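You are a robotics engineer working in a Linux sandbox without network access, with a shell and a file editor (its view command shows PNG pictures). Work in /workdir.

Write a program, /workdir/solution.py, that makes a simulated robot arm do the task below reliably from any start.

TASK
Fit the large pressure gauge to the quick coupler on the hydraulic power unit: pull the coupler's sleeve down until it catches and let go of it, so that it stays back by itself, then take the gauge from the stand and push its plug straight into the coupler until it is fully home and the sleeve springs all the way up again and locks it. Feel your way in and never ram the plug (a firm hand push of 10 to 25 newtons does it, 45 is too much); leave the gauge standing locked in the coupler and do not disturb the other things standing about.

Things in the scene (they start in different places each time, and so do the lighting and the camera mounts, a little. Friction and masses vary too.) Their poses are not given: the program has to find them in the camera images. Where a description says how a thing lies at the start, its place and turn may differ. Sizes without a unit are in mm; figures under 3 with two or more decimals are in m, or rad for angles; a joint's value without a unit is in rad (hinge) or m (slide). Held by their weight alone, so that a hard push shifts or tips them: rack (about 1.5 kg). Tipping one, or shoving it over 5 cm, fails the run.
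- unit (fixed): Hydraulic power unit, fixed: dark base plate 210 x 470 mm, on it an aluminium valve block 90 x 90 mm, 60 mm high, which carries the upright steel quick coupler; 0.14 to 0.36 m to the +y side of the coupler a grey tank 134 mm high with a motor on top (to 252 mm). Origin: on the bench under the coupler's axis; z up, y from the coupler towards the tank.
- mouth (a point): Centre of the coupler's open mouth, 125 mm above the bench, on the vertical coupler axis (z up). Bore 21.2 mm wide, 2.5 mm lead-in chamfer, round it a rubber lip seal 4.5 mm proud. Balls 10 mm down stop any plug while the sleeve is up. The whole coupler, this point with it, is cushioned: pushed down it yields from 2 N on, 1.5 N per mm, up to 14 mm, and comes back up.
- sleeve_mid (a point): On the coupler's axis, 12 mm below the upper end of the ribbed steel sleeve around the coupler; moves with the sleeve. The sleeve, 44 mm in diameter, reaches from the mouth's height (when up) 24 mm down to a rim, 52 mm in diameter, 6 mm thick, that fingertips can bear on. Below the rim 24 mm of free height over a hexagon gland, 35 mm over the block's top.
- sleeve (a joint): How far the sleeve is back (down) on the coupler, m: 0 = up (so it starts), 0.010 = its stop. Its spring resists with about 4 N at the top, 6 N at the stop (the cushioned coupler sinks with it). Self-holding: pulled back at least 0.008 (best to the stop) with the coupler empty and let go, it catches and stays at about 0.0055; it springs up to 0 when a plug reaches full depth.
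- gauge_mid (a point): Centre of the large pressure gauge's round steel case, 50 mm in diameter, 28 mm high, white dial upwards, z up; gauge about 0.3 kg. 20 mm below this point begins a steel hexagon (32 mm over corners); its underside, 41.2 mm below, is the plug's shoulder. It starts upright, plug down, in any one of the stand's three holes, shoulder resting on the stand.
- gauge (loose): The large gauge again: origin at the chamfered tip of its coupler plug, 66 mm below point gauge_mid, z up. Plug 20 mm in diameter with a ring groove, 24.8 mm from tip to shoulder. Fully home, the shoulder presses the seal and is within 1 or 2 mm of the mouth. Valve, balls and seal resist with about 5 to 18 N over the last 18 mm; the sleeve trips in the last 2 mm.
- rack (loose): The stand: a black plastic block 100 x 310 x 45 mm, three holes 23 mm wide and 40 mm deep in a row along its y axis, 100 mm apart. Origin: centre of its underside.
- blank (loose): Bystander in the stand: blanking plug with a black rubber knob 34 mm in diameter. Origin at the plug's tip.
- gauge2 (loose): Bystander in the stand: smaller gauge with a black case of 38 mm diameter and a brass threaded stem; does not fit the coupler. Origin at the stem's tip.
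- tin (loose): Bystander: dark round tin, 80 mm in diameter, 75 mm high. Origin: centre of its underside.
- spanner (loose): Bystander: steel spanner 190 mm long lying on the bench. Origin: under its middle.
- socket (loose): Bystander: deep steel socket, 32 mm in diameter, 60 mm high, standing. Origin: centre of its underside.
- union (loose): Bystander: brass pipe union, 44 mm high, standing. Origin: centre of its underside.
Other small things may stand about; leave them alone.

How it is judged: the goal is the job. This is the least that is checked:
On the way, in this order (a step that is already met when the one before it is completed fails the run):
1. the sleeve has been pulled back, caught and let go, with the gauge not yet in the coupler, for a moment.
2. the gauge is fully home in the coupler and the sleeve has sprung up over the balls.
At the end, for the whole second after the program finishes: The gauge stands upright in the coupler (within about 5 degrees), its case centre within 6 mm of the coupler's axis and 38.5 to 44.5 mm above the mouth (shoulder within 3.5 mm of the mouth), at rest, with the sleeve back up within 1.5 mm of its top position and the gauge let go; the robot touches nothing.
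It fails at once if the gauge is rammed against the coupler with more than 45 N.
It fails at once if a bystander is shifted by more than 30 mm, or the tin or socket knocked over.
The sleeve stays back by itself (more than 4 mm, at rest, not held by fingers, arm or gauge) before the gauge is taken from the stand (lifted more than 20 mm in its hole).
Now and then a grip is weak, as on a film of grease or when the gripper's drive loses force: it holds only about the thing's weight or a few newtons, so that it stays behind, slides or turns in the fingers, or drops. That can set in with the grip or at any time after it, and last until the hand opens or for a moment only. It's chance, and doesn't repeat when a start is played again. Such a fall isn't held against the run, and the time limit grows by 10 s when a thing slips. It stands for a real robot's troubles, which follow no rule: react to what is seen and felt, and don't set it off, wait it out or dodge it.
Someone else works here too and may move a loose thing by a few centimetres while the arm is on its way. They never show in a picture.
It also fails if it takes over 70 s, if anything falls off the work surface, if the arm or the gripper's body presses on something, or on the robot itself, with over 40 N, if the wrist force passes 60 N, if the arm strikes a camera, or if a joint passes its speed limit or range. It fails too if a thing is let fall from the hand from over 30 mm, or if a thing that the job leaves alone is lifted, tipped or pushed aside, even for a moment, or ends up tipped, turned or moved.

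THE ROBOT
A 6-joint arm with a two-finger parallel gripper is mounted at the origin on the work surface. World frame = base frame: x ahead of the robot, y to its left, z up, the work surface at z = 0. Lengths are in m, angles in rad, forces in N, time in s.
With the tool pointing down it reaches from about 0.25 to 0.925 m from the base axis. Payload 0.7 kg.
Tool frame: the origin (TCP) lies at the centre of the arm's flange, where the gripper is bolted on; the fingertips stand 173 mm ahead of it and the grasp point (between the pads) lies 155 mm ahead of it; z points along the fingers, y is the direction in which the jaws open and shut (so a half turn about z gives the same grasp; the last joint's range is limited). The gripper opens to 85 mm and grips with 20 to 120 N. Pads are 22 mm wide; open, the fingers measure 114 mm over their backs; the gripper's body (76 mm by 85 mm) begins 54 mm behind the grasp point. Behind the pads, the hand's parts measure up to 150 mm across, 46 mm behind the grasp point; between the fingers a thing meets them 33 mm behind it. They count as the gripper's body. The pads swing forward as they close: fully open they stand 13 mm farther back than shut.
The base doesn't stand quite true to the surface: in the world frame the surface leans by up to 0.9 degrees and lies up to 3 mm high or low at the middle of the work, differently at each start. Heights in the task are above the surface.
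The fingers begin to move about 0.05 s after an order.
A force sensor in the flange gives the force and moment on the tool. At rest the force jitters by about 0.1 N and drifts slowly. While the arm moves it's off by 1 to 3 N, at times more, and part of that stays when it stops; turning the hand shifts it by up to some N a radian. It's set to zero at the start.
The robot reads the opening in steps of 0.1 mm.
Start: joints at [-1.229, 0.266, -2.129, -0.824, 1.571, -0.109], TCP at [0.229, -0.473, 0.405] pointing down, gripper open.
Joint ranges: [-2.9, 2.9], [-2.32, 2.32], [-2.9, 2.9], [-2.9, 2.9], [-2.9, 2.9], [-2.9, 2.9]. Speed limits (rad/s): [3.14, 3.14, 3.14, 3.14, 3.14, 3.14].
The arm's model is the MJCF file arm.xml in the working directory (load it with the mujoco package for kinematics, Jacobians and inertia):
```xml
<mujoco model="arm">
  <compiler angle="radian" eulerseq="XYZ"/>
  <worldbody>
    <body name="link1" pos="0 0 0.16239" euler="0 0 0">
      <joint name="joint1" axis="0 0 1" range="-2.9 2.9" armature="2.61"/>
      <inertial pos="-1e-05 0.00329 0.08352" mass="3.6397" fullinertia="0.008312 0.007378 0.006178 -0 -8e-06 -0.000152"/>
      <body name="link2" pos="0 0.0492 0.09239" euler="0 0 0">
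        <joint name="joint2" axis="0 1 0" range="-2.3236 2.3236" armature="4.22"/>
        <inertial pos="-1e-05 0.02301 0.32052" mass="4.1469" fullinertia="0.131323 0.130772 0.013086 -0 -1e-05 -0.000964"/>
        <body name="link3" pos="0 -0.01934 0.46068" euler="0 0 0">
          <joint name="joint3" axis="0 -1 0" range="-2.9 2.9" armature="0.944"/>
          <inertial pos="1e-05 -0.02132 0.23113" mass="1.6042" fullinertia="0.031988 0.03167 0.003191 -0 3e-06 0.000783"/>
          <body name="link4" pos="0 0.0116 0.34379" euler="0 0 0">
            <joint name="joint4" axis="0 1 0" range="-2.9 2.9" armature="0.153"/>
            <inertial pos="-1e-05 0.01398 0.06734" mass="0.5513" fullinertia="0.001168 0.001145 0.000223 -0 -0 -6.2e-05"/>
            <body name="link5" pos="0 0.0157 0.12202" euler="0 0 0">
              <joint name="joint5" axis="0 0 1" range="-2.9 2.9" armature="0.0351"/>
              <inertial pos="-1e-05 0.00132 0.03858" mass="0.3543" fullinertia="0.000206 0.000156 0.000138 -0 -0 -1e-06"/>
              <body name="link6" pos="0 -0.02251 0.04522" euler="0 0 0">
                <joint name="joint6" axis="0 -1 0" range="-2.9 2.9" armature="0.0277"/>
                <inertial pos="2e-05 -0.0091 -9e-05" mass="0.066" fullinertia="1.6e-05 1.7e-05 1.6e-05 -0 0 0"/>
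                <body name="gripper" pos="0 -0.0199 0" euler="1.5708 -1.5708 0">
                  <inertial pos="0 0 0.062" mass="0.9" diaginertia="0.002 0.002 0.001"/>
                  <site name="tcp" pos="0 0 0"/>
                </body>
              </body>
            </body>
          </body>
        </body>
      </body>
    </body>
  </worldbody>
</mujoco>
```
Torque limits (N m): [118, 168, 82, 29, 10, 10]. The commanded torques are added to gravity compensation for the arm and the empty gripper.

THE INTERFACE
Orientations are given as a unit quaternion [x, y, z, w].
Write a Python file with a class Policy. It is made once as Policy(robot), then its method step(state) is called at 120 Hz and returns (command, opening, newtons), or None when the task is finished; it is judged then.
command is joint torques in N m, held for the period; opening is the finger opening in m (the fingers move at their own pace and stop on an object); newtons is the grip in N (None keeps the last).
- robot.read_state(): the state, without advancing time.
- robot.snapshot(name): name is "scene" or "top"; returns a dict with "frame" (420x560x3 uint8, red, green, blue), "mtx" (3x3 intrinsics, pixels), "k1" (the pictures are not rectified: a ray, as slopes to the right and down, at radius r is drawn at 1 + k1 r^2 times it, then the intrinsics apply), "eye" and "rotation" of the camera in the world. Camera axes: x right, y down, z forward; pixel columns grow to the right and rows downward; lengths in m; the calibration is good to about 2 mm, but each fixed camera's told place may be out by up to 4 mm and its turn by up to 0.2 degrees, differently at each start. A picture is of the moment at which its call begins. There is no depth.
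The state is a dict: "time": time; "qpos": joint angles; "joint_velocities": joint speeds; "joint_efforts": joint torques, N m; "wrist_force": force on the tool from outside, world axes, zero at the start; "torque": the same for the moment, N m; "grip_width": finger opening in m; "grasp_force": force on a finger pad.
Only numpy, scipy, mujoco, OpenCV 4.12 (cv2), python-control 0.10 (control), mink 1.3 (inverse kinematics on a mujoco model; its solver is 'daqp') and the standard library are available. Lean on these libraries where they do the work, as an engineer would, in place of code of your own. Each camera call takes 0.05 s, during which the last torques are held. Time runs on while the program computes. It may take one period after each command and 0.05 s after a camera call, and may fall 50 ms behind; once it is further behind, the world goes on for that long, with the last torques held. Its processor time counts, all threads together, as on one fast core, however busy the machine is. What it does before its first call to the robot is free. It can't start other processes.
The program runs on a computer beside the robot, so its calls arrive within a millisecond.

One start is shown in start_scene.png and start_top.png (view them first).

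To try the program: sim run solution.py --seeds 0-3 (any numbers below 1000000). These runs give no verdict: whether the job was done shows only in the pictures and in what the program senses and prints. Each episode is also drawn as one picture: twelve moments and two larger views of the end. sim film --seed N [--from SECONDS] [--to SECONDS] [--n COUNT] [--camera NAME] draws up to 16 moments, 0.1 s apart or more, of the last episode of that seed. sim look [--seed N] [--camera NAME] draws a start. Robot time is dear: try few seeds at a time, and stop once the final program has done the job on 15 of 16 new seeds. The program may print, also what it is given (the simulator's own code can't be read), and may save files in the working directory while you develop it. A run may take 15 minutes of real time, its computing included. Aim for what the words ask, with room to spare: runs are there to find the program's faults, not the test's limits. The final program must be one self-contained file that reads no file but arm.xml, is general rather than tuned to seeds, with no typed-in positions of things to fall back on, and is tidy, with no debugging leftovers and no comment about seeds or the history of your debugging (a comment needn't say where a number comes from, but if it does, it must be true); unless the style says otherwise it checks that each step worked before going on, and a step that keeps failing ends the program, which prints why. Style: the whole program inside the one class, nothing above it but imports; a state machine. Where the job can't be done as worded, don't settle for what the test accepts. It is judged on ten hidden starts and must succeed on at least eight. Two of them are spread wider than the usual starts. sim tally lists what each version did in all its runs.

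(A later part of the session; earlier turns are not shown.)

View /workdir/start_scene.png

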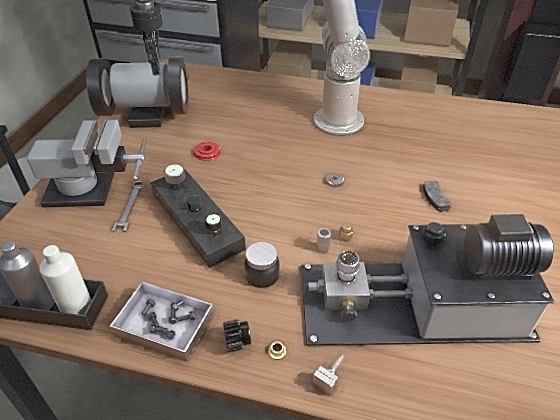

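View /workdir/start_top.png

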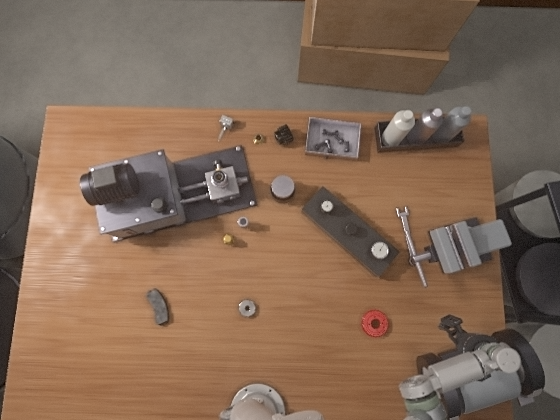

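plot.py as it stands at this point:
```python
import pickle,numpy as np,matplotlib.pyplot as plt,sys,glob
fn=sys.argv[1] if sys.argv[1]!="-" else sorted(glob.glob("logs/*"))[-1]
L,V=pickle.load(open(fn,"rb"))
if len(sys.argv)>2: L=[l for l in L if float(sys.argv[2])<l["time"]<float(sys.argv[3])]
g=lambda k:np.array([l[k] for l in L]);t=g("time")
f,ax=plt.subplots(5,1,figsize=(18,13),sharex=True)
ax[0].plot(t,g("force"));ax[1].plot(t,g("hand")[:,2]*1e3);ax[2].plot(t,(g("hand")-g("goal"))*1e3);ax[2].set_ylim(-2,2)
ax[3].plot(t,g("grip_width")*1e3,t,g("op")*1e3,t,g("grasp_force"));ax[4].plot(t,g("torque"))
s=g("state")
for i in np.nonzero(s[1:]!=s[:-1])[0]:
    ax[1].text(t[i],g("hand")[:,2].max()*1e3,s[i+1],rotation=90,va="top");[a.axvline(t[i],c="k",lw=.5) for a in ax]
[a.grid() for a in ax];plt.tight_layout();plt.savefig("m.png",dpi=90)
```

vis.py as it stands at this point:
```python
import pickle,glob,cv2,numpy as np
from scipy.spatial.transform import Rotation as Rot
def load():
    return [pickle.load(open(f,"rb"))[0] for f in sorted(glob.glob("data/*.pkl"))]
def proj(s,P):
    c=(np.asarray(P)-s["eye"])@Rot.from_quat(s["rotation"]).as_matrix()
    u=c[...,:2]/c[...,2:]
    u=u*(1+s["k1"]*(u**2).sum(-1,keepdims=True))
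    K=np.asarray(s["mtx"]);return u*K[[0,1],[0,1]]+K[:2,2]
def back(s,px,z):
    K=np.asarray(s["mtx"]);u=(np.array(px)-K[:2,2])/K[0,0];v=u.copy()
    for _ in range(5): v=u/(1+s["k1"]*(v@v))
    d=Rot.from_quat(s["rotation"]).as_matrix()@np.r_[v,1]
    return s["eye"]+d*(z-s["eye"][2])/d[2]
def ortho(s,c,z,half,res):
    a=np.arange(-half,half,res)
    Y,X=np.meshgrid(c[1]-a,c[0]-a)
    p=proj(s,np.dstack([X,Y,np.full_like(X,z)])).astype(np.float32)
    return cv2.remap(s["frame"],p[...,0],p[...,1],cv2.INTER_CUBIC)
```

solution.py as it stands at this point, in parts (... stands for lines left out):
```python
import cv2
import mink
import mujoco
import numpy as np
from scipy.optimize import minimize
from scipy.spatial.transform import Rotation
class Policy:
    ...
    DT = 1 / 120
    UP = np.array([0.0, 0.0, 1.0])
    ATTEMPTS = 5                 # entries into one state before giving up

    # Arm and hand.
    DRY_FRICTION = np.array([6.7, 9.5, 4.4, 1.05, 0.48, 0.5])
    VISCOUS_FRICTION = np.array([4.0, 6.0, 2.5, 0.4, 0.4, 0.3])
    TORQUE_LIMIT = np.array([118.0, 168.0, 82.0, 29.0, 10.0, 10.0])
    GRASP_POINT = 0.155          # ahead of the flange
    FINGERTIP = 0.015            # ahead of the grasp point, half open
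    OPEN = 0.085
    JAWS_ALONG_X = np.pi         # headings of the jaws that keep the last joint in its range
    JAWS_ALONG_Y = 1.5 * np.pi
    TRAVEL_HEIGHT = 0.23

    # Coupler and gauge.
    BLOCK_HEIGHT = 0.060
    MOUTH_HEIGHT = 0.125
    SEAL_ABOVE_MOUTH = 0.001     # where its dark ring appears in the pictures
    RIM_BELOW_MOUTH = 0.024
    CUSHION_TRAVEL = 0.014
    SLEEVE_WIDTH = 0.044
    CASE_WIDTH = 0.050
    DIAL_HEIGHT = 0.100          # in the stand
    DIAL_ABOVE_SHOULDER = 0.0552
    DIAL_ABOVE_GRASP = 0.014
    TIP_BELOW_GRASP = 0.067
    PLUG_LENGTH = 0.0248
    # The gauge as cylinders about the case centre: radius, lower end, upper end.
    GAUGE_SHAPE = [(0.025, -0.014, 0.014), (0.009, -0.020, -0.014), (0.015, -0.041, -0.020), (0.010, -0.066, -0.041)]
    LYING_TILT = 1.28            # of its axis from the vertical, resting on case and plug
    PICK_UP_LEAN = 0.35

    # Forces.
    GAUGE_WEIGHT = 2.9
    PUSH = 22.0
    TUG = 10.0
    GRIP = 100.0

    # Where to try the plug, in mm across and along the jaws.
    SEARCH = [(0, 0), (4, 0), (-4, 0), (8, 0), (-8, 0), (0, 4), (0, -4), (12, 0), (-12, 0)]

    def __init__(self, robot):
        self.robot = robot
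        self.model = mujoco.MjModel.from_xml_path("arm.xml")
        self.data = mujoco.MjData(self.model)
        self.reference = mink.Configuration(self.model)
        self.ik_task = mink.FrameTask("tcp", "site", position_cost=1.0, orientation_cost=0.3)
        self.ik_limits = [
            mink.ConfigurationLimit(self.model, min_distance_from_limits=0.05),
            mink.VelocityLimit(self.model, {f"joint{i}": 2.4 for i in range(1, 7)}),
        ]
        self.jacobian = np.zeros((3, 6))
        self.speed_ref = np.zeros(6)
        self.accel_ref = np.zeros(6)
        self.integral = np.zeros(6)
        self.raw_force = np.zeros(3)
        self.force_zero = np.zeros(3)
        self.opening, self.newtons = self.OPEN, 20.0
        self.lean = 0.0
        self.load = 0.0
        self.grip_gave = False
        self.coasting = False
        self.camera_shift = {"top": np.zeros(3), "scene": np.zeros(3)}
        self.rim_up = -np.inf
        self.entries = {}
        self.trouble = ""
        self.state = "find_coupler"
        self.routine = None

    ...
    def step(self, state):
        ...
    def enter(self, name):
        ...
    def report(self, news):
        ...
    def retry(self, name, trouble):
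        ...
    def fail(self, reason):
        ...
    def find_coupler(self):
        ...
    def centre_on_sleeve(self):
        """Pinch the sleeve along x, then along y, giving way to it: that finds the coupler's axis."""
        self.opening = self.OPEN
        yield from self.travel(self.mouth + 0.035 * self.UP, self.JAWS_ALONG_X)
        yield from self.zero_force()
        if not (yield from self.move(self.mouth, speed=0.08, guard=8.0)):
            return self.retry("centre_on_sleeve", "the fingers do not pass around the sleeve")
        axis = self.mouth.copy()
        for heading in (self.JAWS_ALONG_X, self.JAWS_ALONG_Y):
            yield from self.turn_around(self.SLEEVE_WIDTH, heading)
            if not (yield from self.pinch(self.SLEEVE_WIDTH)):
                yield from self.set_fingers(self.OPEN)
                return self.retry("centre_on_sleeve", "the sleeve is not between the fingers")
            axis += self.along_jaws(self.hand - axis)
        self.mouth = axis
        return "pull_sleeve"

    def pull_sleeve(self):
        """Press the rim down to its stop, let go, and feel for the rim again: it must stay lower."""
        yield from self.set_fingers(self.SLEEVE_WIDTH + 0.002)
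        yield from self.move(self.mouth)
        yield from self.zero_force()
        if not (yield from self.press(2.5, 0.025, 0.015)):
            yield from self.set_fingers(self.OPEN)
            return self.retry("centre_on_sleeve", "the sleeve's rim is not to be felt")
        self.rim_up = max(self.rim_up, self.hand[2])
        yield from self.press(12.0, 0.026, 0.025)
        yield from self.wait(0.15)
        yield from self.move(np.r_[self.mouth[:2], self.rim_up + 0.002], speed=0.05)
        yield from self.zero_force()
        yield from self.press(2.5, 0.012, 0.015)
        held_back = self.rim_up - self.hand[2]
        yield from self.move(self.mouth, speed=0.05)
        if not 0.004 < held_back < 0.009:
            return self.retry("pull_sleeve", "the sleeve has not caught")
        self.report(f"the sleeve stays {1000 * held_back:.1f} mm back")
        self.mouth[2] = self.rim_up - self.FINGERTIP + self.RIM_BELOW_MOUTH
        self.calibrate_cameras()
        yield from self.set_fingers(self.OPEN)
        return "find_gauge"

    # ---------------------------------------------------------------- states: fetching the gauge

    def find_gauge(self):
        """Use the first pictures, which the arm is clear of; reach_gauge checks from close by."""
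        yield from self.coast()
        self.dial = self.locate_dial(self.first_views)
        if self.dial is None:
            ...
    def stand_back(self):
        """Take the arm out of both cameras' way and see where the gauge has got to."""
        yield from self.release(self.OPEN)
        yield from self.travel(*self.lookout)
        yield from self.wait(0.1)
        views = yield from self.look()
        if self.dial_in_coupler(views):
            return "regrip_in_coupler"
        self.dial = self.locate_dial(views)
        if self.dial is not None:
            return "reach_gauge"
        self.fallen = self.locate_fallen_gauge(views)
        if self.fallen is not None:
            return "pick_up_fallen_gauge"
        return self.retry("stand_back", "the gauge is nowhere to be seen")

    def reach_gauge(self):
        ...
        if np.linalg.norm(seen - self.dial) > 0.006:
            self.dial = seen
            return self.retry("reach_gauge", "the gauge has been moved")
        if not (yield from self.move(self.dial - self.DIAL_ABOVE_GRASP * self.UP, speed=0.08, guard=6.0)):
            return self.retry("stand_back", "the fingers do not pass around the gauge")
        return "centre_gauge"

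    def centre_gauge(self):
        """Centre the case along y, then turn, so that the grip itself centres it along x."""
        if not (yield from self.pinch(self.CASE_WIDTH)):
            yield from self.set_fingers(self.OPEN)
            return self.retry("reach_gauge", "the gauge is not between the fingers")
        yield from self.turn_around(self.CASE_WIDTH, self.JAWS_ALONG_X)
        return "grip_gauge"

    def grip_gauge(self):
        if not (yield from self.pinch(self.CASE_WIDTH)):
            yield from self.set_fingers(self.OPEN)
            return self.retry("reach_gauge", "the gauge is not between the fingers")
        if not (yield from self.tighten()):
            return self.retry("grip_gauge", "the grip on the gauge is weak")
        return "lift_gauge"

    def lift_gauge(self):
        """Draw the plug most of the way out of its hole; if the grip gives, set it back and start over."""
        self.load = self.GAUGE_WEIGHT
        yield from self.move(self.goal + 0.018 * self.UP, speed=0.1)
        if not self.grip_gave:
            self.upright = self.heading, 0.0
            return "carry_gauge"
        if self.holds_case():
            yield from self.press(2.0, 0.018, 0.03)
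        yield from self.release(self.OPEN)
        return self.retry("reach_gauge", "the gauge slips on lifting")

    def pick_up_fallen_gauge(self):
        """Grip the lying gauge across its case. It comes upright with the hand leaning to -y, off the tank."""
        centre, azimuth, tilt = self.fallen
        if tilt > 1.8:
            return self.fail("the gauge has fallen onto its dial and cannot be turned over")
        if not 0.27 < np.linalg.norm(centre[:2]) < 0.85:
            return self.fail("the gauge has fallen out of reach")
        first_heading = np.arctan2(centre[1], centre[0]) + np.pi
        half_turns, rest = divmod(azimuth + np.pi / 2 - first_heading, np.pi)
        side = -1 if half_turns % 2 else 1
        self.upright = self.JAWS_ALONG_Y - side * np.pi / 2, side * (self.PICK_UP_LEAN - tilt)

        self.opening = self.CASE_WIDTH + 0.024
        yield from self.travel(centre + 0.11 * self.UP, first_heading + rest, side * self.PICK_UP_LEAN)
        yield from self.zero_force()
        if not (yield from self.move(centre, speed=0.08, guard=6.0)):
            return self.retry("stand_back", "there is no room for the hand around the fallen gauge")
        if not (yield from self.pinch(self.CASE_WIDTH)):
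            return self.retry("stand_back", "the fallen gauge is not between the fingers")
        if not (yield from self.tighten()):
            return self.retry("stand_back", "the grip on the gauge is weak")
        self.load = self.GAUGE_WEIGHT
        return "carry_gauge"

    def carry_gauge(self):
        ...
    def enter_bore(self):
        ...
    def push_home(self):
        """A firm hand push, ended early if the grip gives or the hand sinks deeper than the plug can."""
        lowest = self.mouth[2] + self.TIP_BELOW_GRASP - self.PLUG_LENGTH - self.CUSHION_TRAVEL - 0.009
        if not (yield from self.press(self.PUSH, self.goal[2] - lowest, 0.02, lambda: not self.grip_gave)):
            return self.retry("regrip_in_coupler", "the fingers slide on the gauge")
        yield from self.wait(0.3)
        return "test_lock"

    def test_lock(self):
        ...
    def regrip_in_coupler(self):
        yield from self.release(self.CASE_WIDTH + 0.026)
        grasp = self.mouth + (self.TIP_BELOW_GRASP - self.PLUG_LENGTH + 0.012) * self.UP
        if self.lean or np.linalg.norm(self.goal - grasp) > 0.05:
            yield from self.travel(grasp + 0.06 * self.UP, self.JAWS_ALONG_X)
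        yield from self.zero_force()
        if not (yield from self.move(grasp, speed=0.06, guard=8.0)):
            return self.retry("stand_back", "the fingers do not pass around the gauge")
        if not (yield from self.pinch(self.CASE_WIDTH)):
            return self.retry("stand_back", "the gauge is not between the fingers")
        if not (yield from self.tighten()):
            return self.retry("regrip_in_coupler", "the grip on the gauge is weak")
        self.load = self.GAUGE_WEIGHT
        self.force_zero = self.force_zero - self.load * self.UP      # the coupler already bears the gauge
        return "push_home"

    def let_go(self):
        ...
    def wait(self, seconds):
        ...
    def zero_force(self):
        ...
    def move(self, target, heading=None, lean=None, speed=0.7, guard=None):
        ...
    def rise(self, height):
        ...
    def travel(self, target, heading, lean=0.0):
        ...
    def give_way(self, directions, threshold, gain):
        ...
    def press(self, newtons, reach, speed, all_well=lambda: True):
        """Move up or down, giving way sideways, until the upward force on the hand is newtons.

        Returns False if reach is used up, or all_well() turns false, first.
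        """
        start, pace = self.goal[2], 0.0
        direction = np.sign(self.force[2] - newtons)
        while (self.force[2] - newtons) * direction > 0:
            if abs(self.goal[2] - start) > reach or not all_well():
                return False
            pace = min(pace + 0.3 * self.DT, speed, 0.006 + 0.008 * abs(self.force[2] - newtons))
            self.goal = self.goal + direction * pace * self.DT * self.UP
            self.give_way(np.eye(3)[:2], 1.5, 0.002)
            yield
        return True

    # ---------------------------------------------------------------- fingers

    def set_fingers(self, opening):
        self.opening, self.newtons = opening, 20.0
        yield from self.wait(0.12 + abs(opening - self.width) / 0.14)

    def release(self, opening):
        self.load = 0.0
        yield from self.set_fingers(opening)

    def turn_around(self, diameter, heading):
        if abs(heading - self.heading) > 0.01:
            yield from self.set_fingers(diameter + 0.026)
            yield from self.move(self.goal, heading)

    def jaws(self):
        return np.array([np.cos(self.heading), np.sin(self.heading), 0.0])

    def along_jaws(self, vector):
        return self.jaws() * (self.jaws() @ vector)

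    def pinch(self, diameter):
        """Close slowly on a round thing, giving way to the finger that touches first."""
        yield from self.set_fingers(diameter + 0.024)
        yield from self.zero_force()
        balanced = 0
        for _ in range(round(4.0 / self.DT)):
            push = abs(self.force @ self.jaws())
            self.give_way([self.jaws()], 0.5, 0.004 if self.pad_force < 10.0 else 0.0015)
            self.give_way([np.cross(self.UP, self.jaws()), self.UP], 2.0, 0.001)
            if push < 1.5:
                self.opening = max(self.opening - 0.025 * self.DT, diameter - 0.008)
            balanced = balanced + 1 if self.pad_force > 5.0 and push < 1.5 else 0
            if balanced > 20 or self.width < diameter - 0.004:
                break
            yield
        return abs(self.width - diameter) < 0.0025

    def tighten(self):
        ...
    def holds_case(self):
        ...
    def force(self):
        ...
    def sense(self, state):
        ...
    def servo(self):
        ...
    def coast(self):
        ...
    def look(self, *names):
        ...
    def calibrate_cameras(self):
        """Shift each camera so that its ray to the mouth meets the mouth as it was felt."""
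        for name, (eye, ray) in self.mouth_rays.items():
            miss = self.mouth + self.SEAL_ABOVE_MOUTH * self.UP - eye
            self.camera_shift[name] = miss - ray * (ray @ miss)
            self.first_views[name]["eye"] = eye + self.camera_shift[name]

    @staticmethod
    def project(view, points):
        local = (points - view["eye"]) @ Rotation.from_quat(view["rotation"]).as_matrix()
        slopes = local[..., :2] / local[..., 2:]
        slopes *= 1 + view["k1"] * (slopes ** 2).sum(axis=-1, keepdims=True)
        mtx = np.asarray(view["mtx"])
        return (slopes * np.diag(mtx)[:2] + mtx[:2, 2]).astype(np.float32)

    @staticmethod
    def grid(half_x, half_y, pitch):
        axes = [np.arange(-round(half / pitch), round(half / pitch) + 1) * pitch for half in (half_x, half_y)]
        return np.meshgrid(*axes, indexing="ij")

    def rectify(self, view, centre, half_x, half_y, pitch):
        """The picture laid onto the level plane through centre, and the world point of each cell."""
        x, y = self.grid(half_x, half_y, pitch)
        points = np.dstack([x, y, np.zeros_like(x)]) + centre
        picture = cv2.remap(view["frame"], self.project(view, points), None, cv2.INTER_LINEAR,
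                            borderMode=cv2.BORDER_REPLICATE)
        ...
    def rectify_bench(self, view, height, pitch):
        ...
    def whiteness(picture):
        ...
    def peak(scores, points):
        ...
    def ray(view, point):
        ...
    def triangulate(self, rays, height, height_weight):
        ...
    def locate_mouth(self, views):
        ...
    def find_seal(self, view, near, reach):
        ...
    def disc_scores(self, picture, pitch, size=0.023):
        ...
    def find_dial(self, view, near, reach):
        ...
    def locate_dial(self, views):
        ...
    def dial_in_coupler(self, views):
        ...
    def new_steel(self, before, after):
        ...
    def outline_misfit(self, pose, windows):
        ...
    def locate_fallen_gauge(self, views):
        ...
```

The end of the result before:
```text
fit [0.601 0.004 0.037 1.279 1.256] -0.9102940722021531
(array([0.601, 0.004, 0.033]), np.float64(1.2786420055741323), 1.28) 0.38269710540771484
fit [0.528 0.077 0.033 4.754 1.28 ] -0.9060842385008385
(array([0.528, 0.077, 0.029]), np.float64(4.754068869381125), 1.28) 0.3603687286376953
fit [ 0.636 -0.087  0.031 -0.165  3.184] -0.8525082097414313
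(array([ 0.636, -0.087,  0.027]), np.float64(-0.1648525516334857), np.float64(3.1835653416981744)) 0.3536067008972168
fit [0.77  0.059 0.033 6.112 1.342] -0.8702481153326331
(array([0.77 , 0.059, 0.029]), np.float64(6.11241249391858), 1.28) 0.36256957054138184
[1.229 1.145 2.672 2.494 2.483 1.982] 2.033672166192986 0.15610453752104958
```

```bash
cd /workdir; cat > multi.txt <<'E'
B2=Policy
class Policy(B2):
    def find_gauge(s):
        r=yield from super().find_gauge(); s.dial+=[.025,-.02,0]; return r
    def enter_bore(s):
        s.mouth[1]+=.006; r=yield from super().enter_bore(); s.mouth[1]-=.006; return r
    def push_home(s):
        s.PUSH=9. if s.entries["push_home"]==1 else 22.
        return (yield from super().push_home())
E
cat solution.py wrap.txt multi.txt > dev_multi.py
(cat solution.py wrap.txt; echo "DELAY=np.random.default_rng().uniform(.2,1.8);print('delay',DELAY)"; cat drop.txt) > dev_drop.py
sim run dev_multi.py --seeds 11; python plot.py - 22 60; sim run dev_drop.py --seeds 32-35
```

View /workdir/m.png

```text
seed 11: ran (35.07 s, 0.07 s of it while the program computed)
  peaks (forces smoothed over 0.04 s; joint_speed as a share of its limit): {'wrist_N': 13.0, 'joint_speed': 0.62}
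  printed:
    logs/1799219612319323331.pkl
    13.4 s: the sleeve stays 7.2 mm back
    16.3 s: the gauge has been moved
    27.6 s: the plug stands on the edge of the mouth
    31.0 s: the gauge stands a tug
    final [-0.001  0.001  0.   ]
    33.6 s: the gauge is locked in the coupler
seed 11 drawn, picture: /workdir/pics/film_44_11.png
1 run
seed 32: ran (49.83 s, 0.52 s of it while the program computed)
  peaks (forces smoothed over 0.04 s; joint_speed as a share of its limit): {'wrist_N': 19.43, 'joint_speed': 0.62}
  printed:
    delay 0.9780412693296792
    logs/1799219668036980766.pkl
    13.2 s: the sleeve stays 6.7 mm back
    25.4 s: the gauge has dropped from the fingers
    fit [ 0.6692 -0.1471  0.0317  0.165   1.4045] -0.9164381890950868
    44.8 s: the gauge stands a tug
    final [-0.002  0.001  0.   ]
    48.4 s: the gauge is locked in the coupler
seed 33: ran (51.46 s, 0.51 s of it while the program computed)
  peaks (forces smoothed over 0.04 s; joint_speed as a share of its limit): {'wrist_N': 18.14, 'joint_speed': 0.65}
  printed:
    delay 0.3982927752404818
    logs/1799219667933836313.pkl
    13.4 s: the sleeve stays 6.0 mm back
    25.7 s: the gauge has dropped from the fingers
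    fit [ 0.7594 -0.1356  0.0266  5.4235  1.3886] -0.8952054123401918
    46.4 s: the gauge stands a tug
    final [-0.001  0.001  0.   ]
    50.0 s: the gauge is locked in the coupler
seed 34: ran (30.79 s, 0.51 s of it while the program computed)
  peaks (forces smoothed over 0.04 s; joint_speed as a share of its limit): {'wrist_N': 11.75, 'joint_speed': 0.64}
  printed:
    delay 0.42452542431873863
    logs/1799219668020253011.pkl
    13.2 s: the sleeve stays 6.4 mm back
    25.5 s: the gauge has dropped from the fingers
    fit [ 0.5933 -0.2723  0.0233  0.0255  3.1308] -0.8521811886056633
    28.9 s: giving up: the gauge has fallen onto its dial and cannot be turned over
seed 35: ran (53.45 s, 0.53 s of it while the program computed)
  peaks (forces smoothed over 0.04 s; joint_speed as a share of its limit): {'wrist_N': 19.3, 'joint_speed': 0.74}
  printed:
    delay 1.1909191102151495
    logs/1799219668004158757.pkl
    12.4 s: the sleeve stays 6.4 mm back
    24.4 s: the gauge has dropped from the fingers
    fit [0.4899 0.0608 0.0347 2.1603 1.3286] -0.8950346301249537
    41.6 s: the fingers slide on the gauge
    49.3 s: the gauge stands a tug
    final [0.    0.001 0.   ]
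    52.0 s: the gauge is locked in the coupler
seed 32 drawn, picture: /workdir/pics/film_48_32.png
seed 33 drawn, picture: /workdir/pics/film_48_33.png
seed 34 drawn, picture: /workdir/pics/film_48_34.png
seed 35 drawn, picture: /workdir/pics/film_48_35.png
4 run
```

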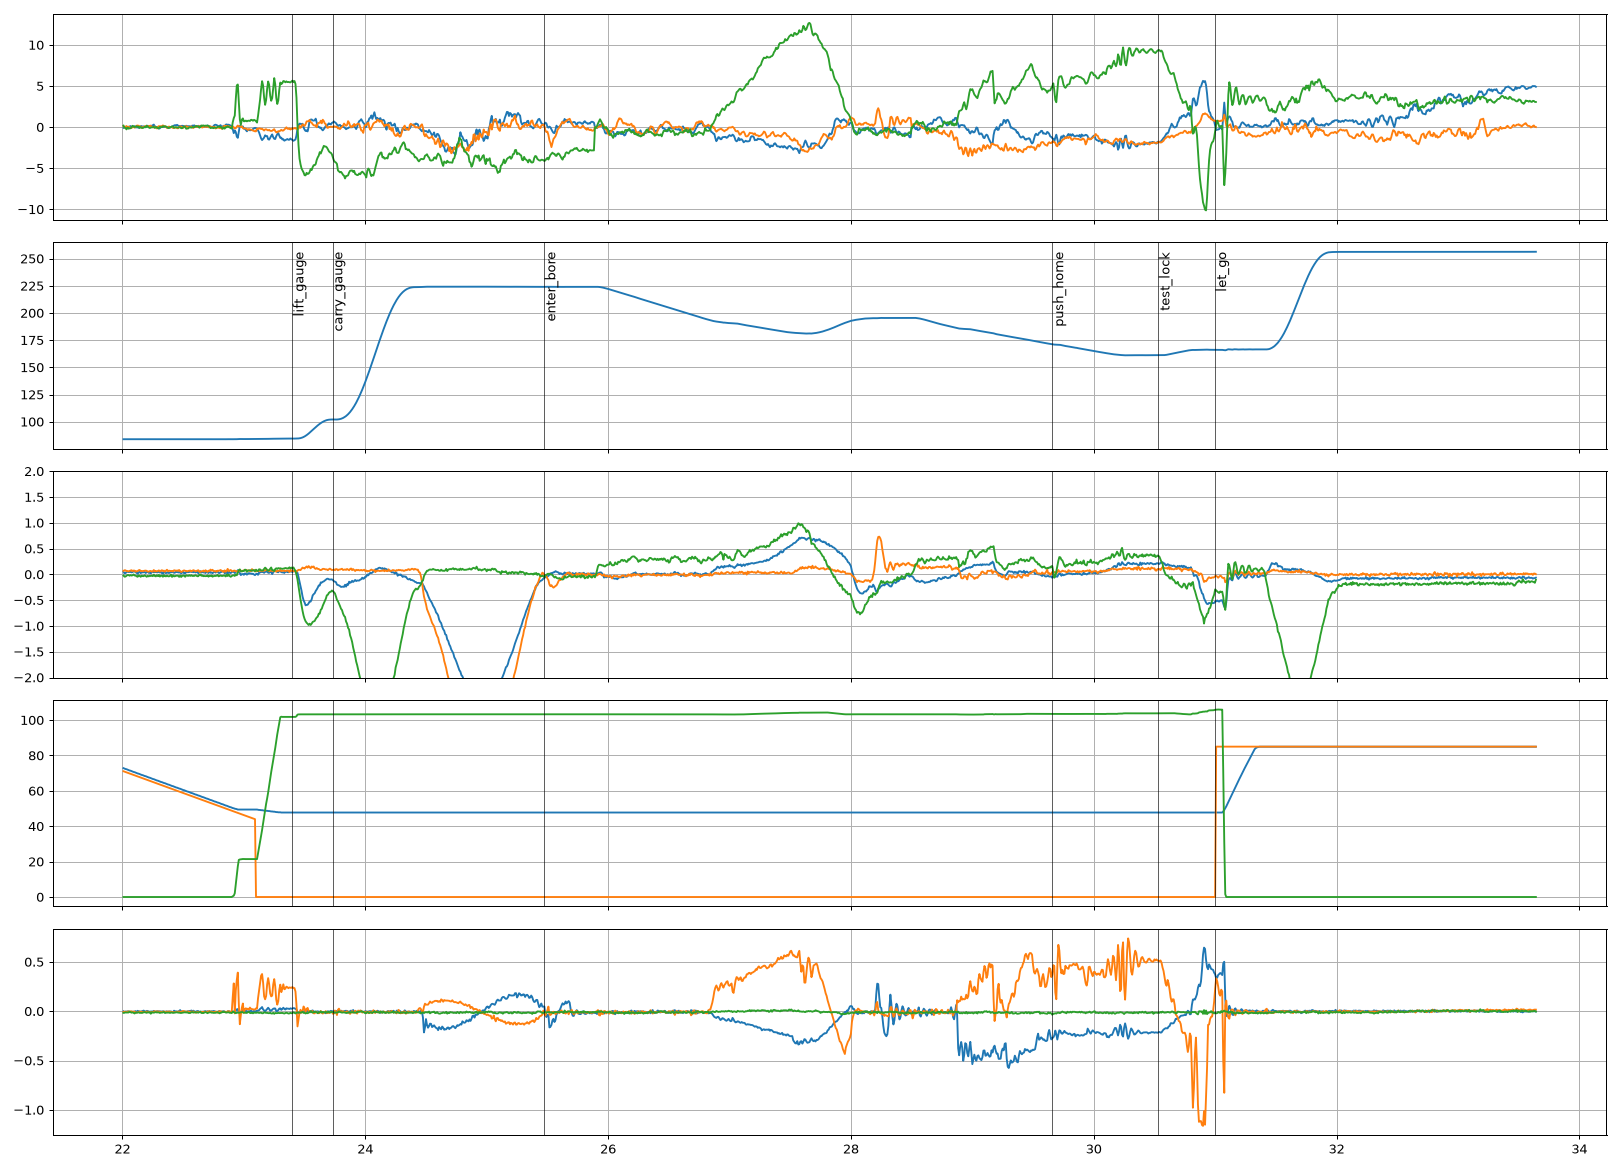

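```bash
cd /workdir; cat > sleeve.py <<'E'
from vis import *
import sys
from solution import Policy
cols=[];p=Policy(None)
for f in sys.argv[1:]:
    L,V=pickle.load(open(f,"rb"))
    ps=[l for l in L if l["state"]=="pull_sleeve"];i=next(k for k,l in enumerate(ps) if k>60 and l["force"][2]>2.5)
    m=np.r_[ps[-1]["goal"][:2],ps[i]["hand"][2]+.009];col=[]
    for v in (V[0],V[1],V[-1]):
        s=dict(v[3]["scene"],eye=V[1][3]["scene"]["eye"]);d=s["eye"]-m;d[2]=0;d/=np.linalg.norm(d);e=np.cross([0,0,1],d)
        Z,U=np.meshgrid(np.arange(.09,-.05,-.0004),np.arange(-.04,.04,.0004),indexing="ij")
        P=m+.026*d+U[...,None]*e+Z[...,None]*[0,0,1];im=cv2.remap(s["frame"],p.project(s,P),None,cv2.INTER_CUBIC)
        for z in(-.024,-.030): y=int((.09-z)/.0004);im[y,:40]=im[y,-40:]=(0,255,0)
        col.append(im)
    cols.append(np.vstack(col))
cv2.imwrite("m.png",np.hstack(cols)[...,::-1])
E
python sleeve.py logs/1799219612319323331.pkl logs/1799219668036980766.pkl logs/1799219667933836313.pkl logs/1799219668004158757.pkl logs/1799219668020253011.pkl logs/1799219139545717254.pkl; cp m.png m2.png; python plot.py logs/1799219668004158757.pkl 30 53
```

View /workdir/m2.png

View /workdir/m.png

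View /workdir/pics/film_48_35.png

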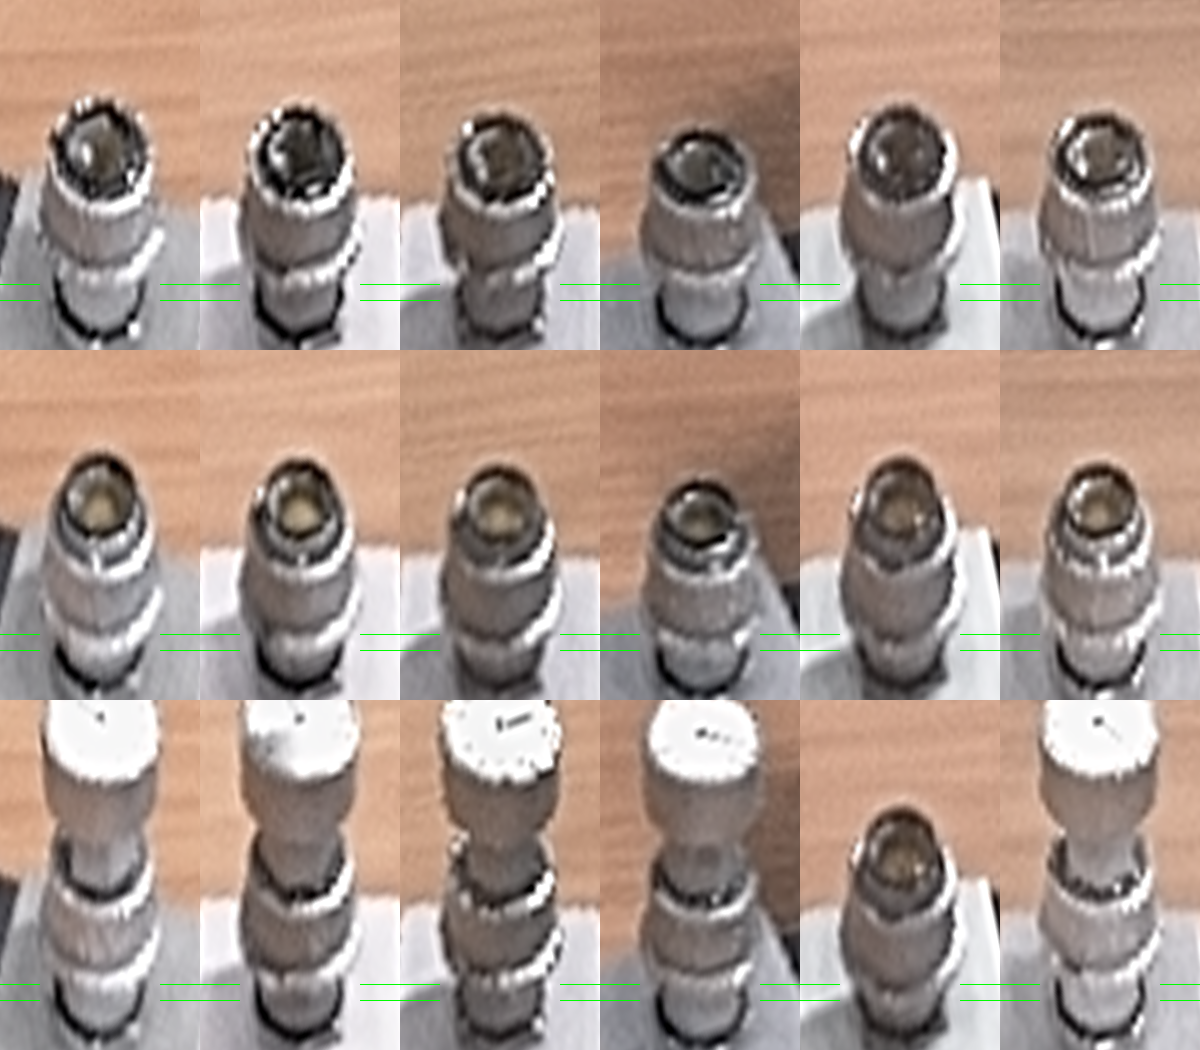

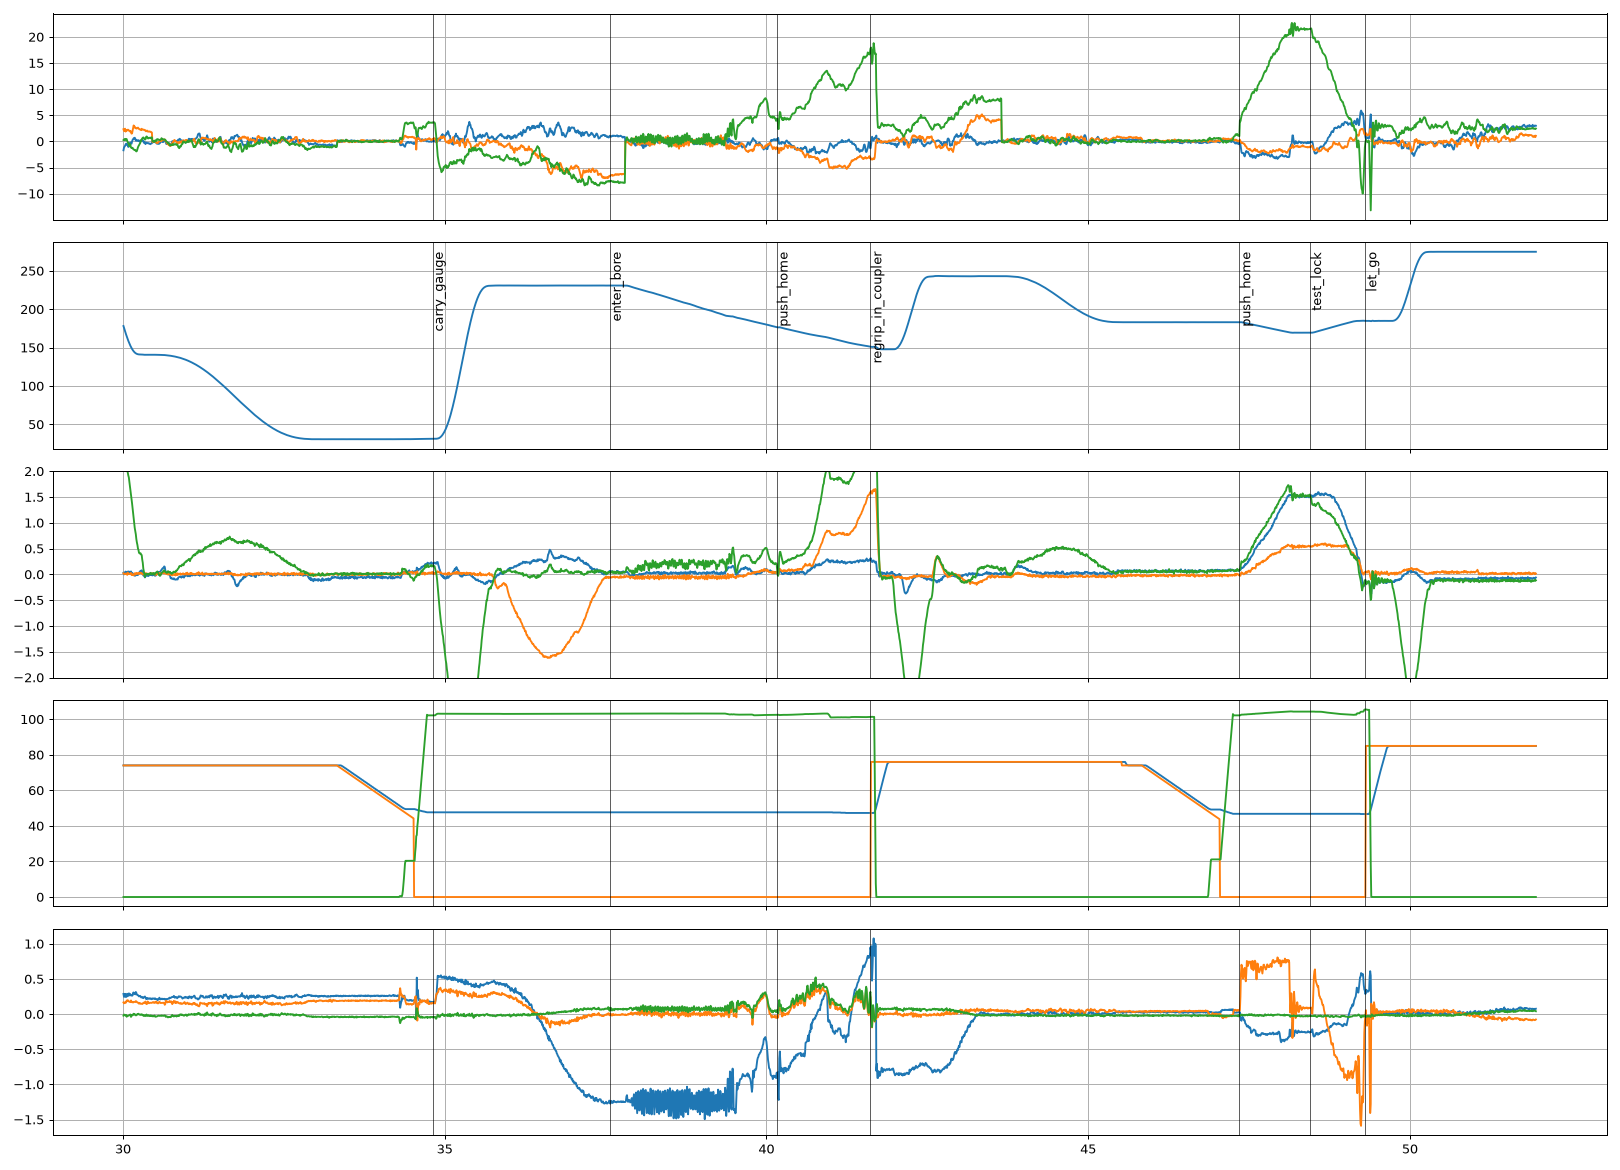

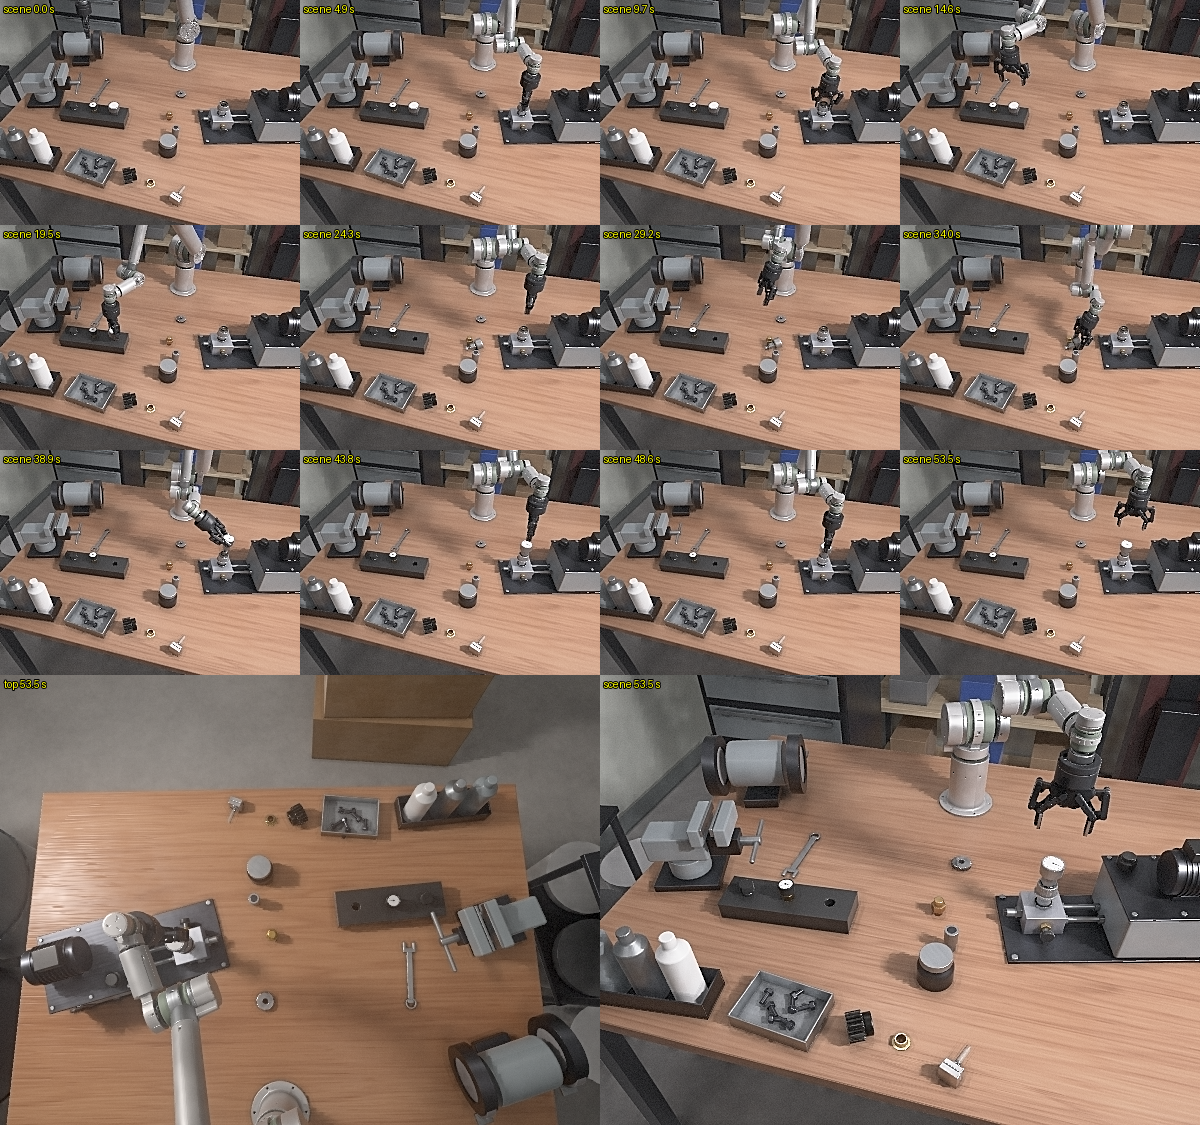

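```bash
cd /workdir; python - <<'E'
s=open("solution.py").read()
def rep(a,b,n=1):
    global s
    assert s.count(a)==n,(a,s.count(a)); s=s.replace(a,b)
def block(a,b,new):
    global s
    i=s.index(a);j=s.index(b,i);s=s[:i]+new+s[j:]
block("        axis = self.mouth.copy()","    # ---------------------------------------------------------------- states: fetching",'''        axis = self.mouth.copy()
        for heading in (self.JAWS_ALONG_X, self.JAWS_ALONG_Y):
            yield from self.move(self.goal, heading)
            found = yield from self.pinch(self.SLEEVE_WIDTH)
            axis += self.jaws() * (self.jaws() @ (self.hand - axis))
            too_wide = self.width > self.SLEEVE_WIDTH
            yield from self.set_fingers(self.OPEN)
            if not found:
                self.mouth[2] += 0.005 if too_wide else -0.005       # on the rim, or above the sleeve
                return self.retry("centre_on_sleeve", "the sleeve is not between the fingers")
        self.mouth = axis
        return "pull_sleeve"

    def pull_sleeve(self):
        """Press the rim down to its stop, let go, and feel for the rim again: it must stay lower."""
        yield from self.move(self.mouth)
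        yield from self.set_fingers(self.SLEEVE_WIDTH + 0.002)
        yield from self.zero_force()
        if not (yield from self.press(self.PULL, 0.038, 0.025)):
            yield from self.set_fingers(self.OPEN)
            return self.retry("centre_on_sleeve", "the sleeve's rim is not to be felt")
        rim_up = self.hand[2] + self.SLEEVE_TRAVEL + self.cushion_sag(self.PULL)
        yield from self.wait(0.15)
        yield from self.move(np.r_[self.mouth[:2], rim_up + 0.002], speed=0.05)
        yield from self.zero_force()
        yield from self.press(3.5, 0.014, 0.015)
        held_back = rim_up - self.hand[2] - self.cushion_sag(3.5)
        yield from self.move(self.mouth, speed=0.05)
        yield from self.set_fingers(self.OPEN)
        if not 0.003 < held_back < 0.0085:
            return self.retry("pull_sleeve", "the sleeve has not caught")
        self.report(f"the sleeve stays {1000 * held_back:.1f} mm back")
        self.mouth[2] = rim_up - self.FINGERTIP + self.RIM_BELOW_MOUTH
        self.calibrate_cameras()
        return "find_gauge"

''')
rep("        self.rim_up = -np.inf\n","")
rep("    CUSHION_TRAVEL = 0.014\n","    SLEEVE_TRAVEL = 0.010\n")
rep("self.CUSHION_TRAVEL - 0.009","self.cushion_sag(self.PUSH) - 0.009")
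rep("    PUSH = 22.0\n","    PULL = 12.0\n    PUSH = 22.0\n")
block("    def centre_gauge","    def lift_gauge",'''    def centre_gauge(self):
        """Centre the case along y, then turn, so that the grip itself centres it along x."""
        found = yield from self.pinch(self.CASE_WIDTH)
        yield from self.set_fingers(self.OPEN)
        if not found:
            return self.retry("reach_gauge", "the gauge is not between the fingers")
        yield from self.move(self.goal, self.JAWS_ALONG_X)
        return "grip_gauge"

    def grip_gauge(self):
        if not (yield from self.pinch(self.CASE_WIDTH)):
            yield from self.set_fingers(self.OPEN)
            return self.retry("reach_gauge", "the gauge is not between the fingers")
        if not (yield from self.tighten()):
            yield from self.set_fingers(self.AJAR)
            return self.retry("grip_gauge", "the grip on the gauge is weak")
        return "lift_gauge"

''')
rep("    OPEN = 0.085\n","    OPEN = 0.085\n    AJAR = 0.074                 # around the gauge where its place is well known or room is short\n")
rep("self.opening = self.CASE_WIDTH + 0.024","self.opening = self.AJAR")
rep("self.release(self.CASE_WIDTH + 0.026)","self.set_fingers(self.AJAR)")
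rep("self.release(","self.set_fingers(",3)
block("    def set_fingers","    def jaws",'''    def set_fingers(self, opening):
        self.opening, self.newtons, self.load = opening, 20.0, 0.0
        yield from self.wait(0.12 + abs(opening - self.width) / 0.14)

''')
block("    def along_jaws","    def pinch","")
rep("        yield from self.set_fingers(diameter + 0.024)\n","")
rep("round(4.0 / self.DT)","round(5.0 / self.DT)")
rep("start, pace = self.goal[2], 0.0","start, pace = self.hand[2], 0.0")
rep("abs(self.goal[2] - start) > reach","abs(self.hand[2] - start) > reach")
rep("self.goal[2] - lowest","self.hand[2] - lowest")
rep("    # ---------------------------------------------------------------- fingers",'''    @staticmethod
    def cushion_sag(newtons):
        """How far the coupler sinks under a load."""
        return min((newtons - 2.0) / 1500, 0.014)

    # ---------------------------------------------------------------- fingers''')
s="".join(l for l in s.splitlines(True) if 'print("f' not in l)
open("solution.py","w").write(s)
E
cat > t.py <<'E'
from vis import *
from solution import Policy
np.set_printoptions(precision=1,suppress=True,linewidth=160)
D=load();R=[]
for f in sorted(glob.glob("logs/*"))[-17:]:
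    L,V=pickle.load(open(f,"rb"));D.append(V[0][3])
    ps=[l for l in L if l["state"]=="pull_sleeve"];i=next(k for k,l in enumerate(ps) if k>60 and l["force"][2]>2.5);j=next(k for k,l in enumerate(ps) if l["force"][2]>12)
    R.append([(ps[0]["hand"][2]-ps[i]["hand"][2])*1e3,(ps[i]["hand"][2]-ps[j]["hand"][2])*1e3])
print(np.array(R).T)
rng=np.random.default_rng(0)
for gain,cast in((1,0),(.6,0),(1.35,0),(1,.08),(1,-.08),(.7,.08),(1.25,-.06)):
    bad=[];e=[]
    for k,d in enumerate(D):
        def run(d):
            p=Policy(None);d={n:dict(d[n]) for n in("top","scene")};r=p.locate_mouth(d)
            if r is None: return None
            p.mouth=p.triangulate(r.values(),.126,1)-[0,0,.001];p.mouth_rays=r;p.first_views=d;p.calibrate_cameras();g=p.locate_dial(d)
            return np.r_[p.mouth,g if g is not None else [9,9,9]]
        if gain==1 and cast==0: d["ref"]=run(d)
        o=run({n:dict(d[n],frame=np.clip(d[n]["frame"]*gain*np.array([1+cast,1,1-cast])+rng.normal(0,3,(420,560,3)),0,255).astype(np.uint8)) for n in("top","scene")})
        if o is None or abs(o-d["ref"]).max()>.005: bad.append((k,None if o is None else (o-d["ref"])*1e3))
        else: e.append(abs(o-d["ref"]))
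    print(gain,cast,np.max(e,0)*1e3,bad)
E
python t.py
```

```text
[[10.7  8.2  8.9 10.   3.2  5.9  8.2  1.6  4.5  8.5  7.6  9.2 10.6 10.4  6.5 10.   8. ]
 [16.6 15.8 16.5 16.3 16.  16.2 16.  17.  16.  16.2 16.4 16.2 15.8 15.7 16.2 16.2 16.2]]
1 0 [0.  0.  0.  0.9 0.8 1. ] []
0.6 0 [0.  0.  0.  0.7 0.5 1.3] []
1.35 0 [0.7 0.6 0.3 1.  1.  1.5] []
1 0.08 [0.7 0.6 0.2 0.9 0.6 1.6] []
1 -0.08 [0.  0.  0.  1.  0.7 1.7] []
0.7 0.08 [0.8 0.1 0.3 0.9 0.7 1.3] []
1.25 -0.06 [0.7 0.6 0.3 0.9 0.8 2.7] [(6, array([   0. ,    0. ,    0. , 8454.8, 9269.1, 8901.6])), (7, array([   0. ,    0. ,    0. , 8432.4, 9203.5, 8898.5])), (8, array([   0. ,    0. ,    0. , 8536.7, 9276. , 8901.4])), (14, array([   0. ,    0. ,    0. , 8431.3, 9239.5, 8894.1])), (23, array([   0. ,    0. ,    0. , 8547.3, 9233.4, 8903. ]))]
```

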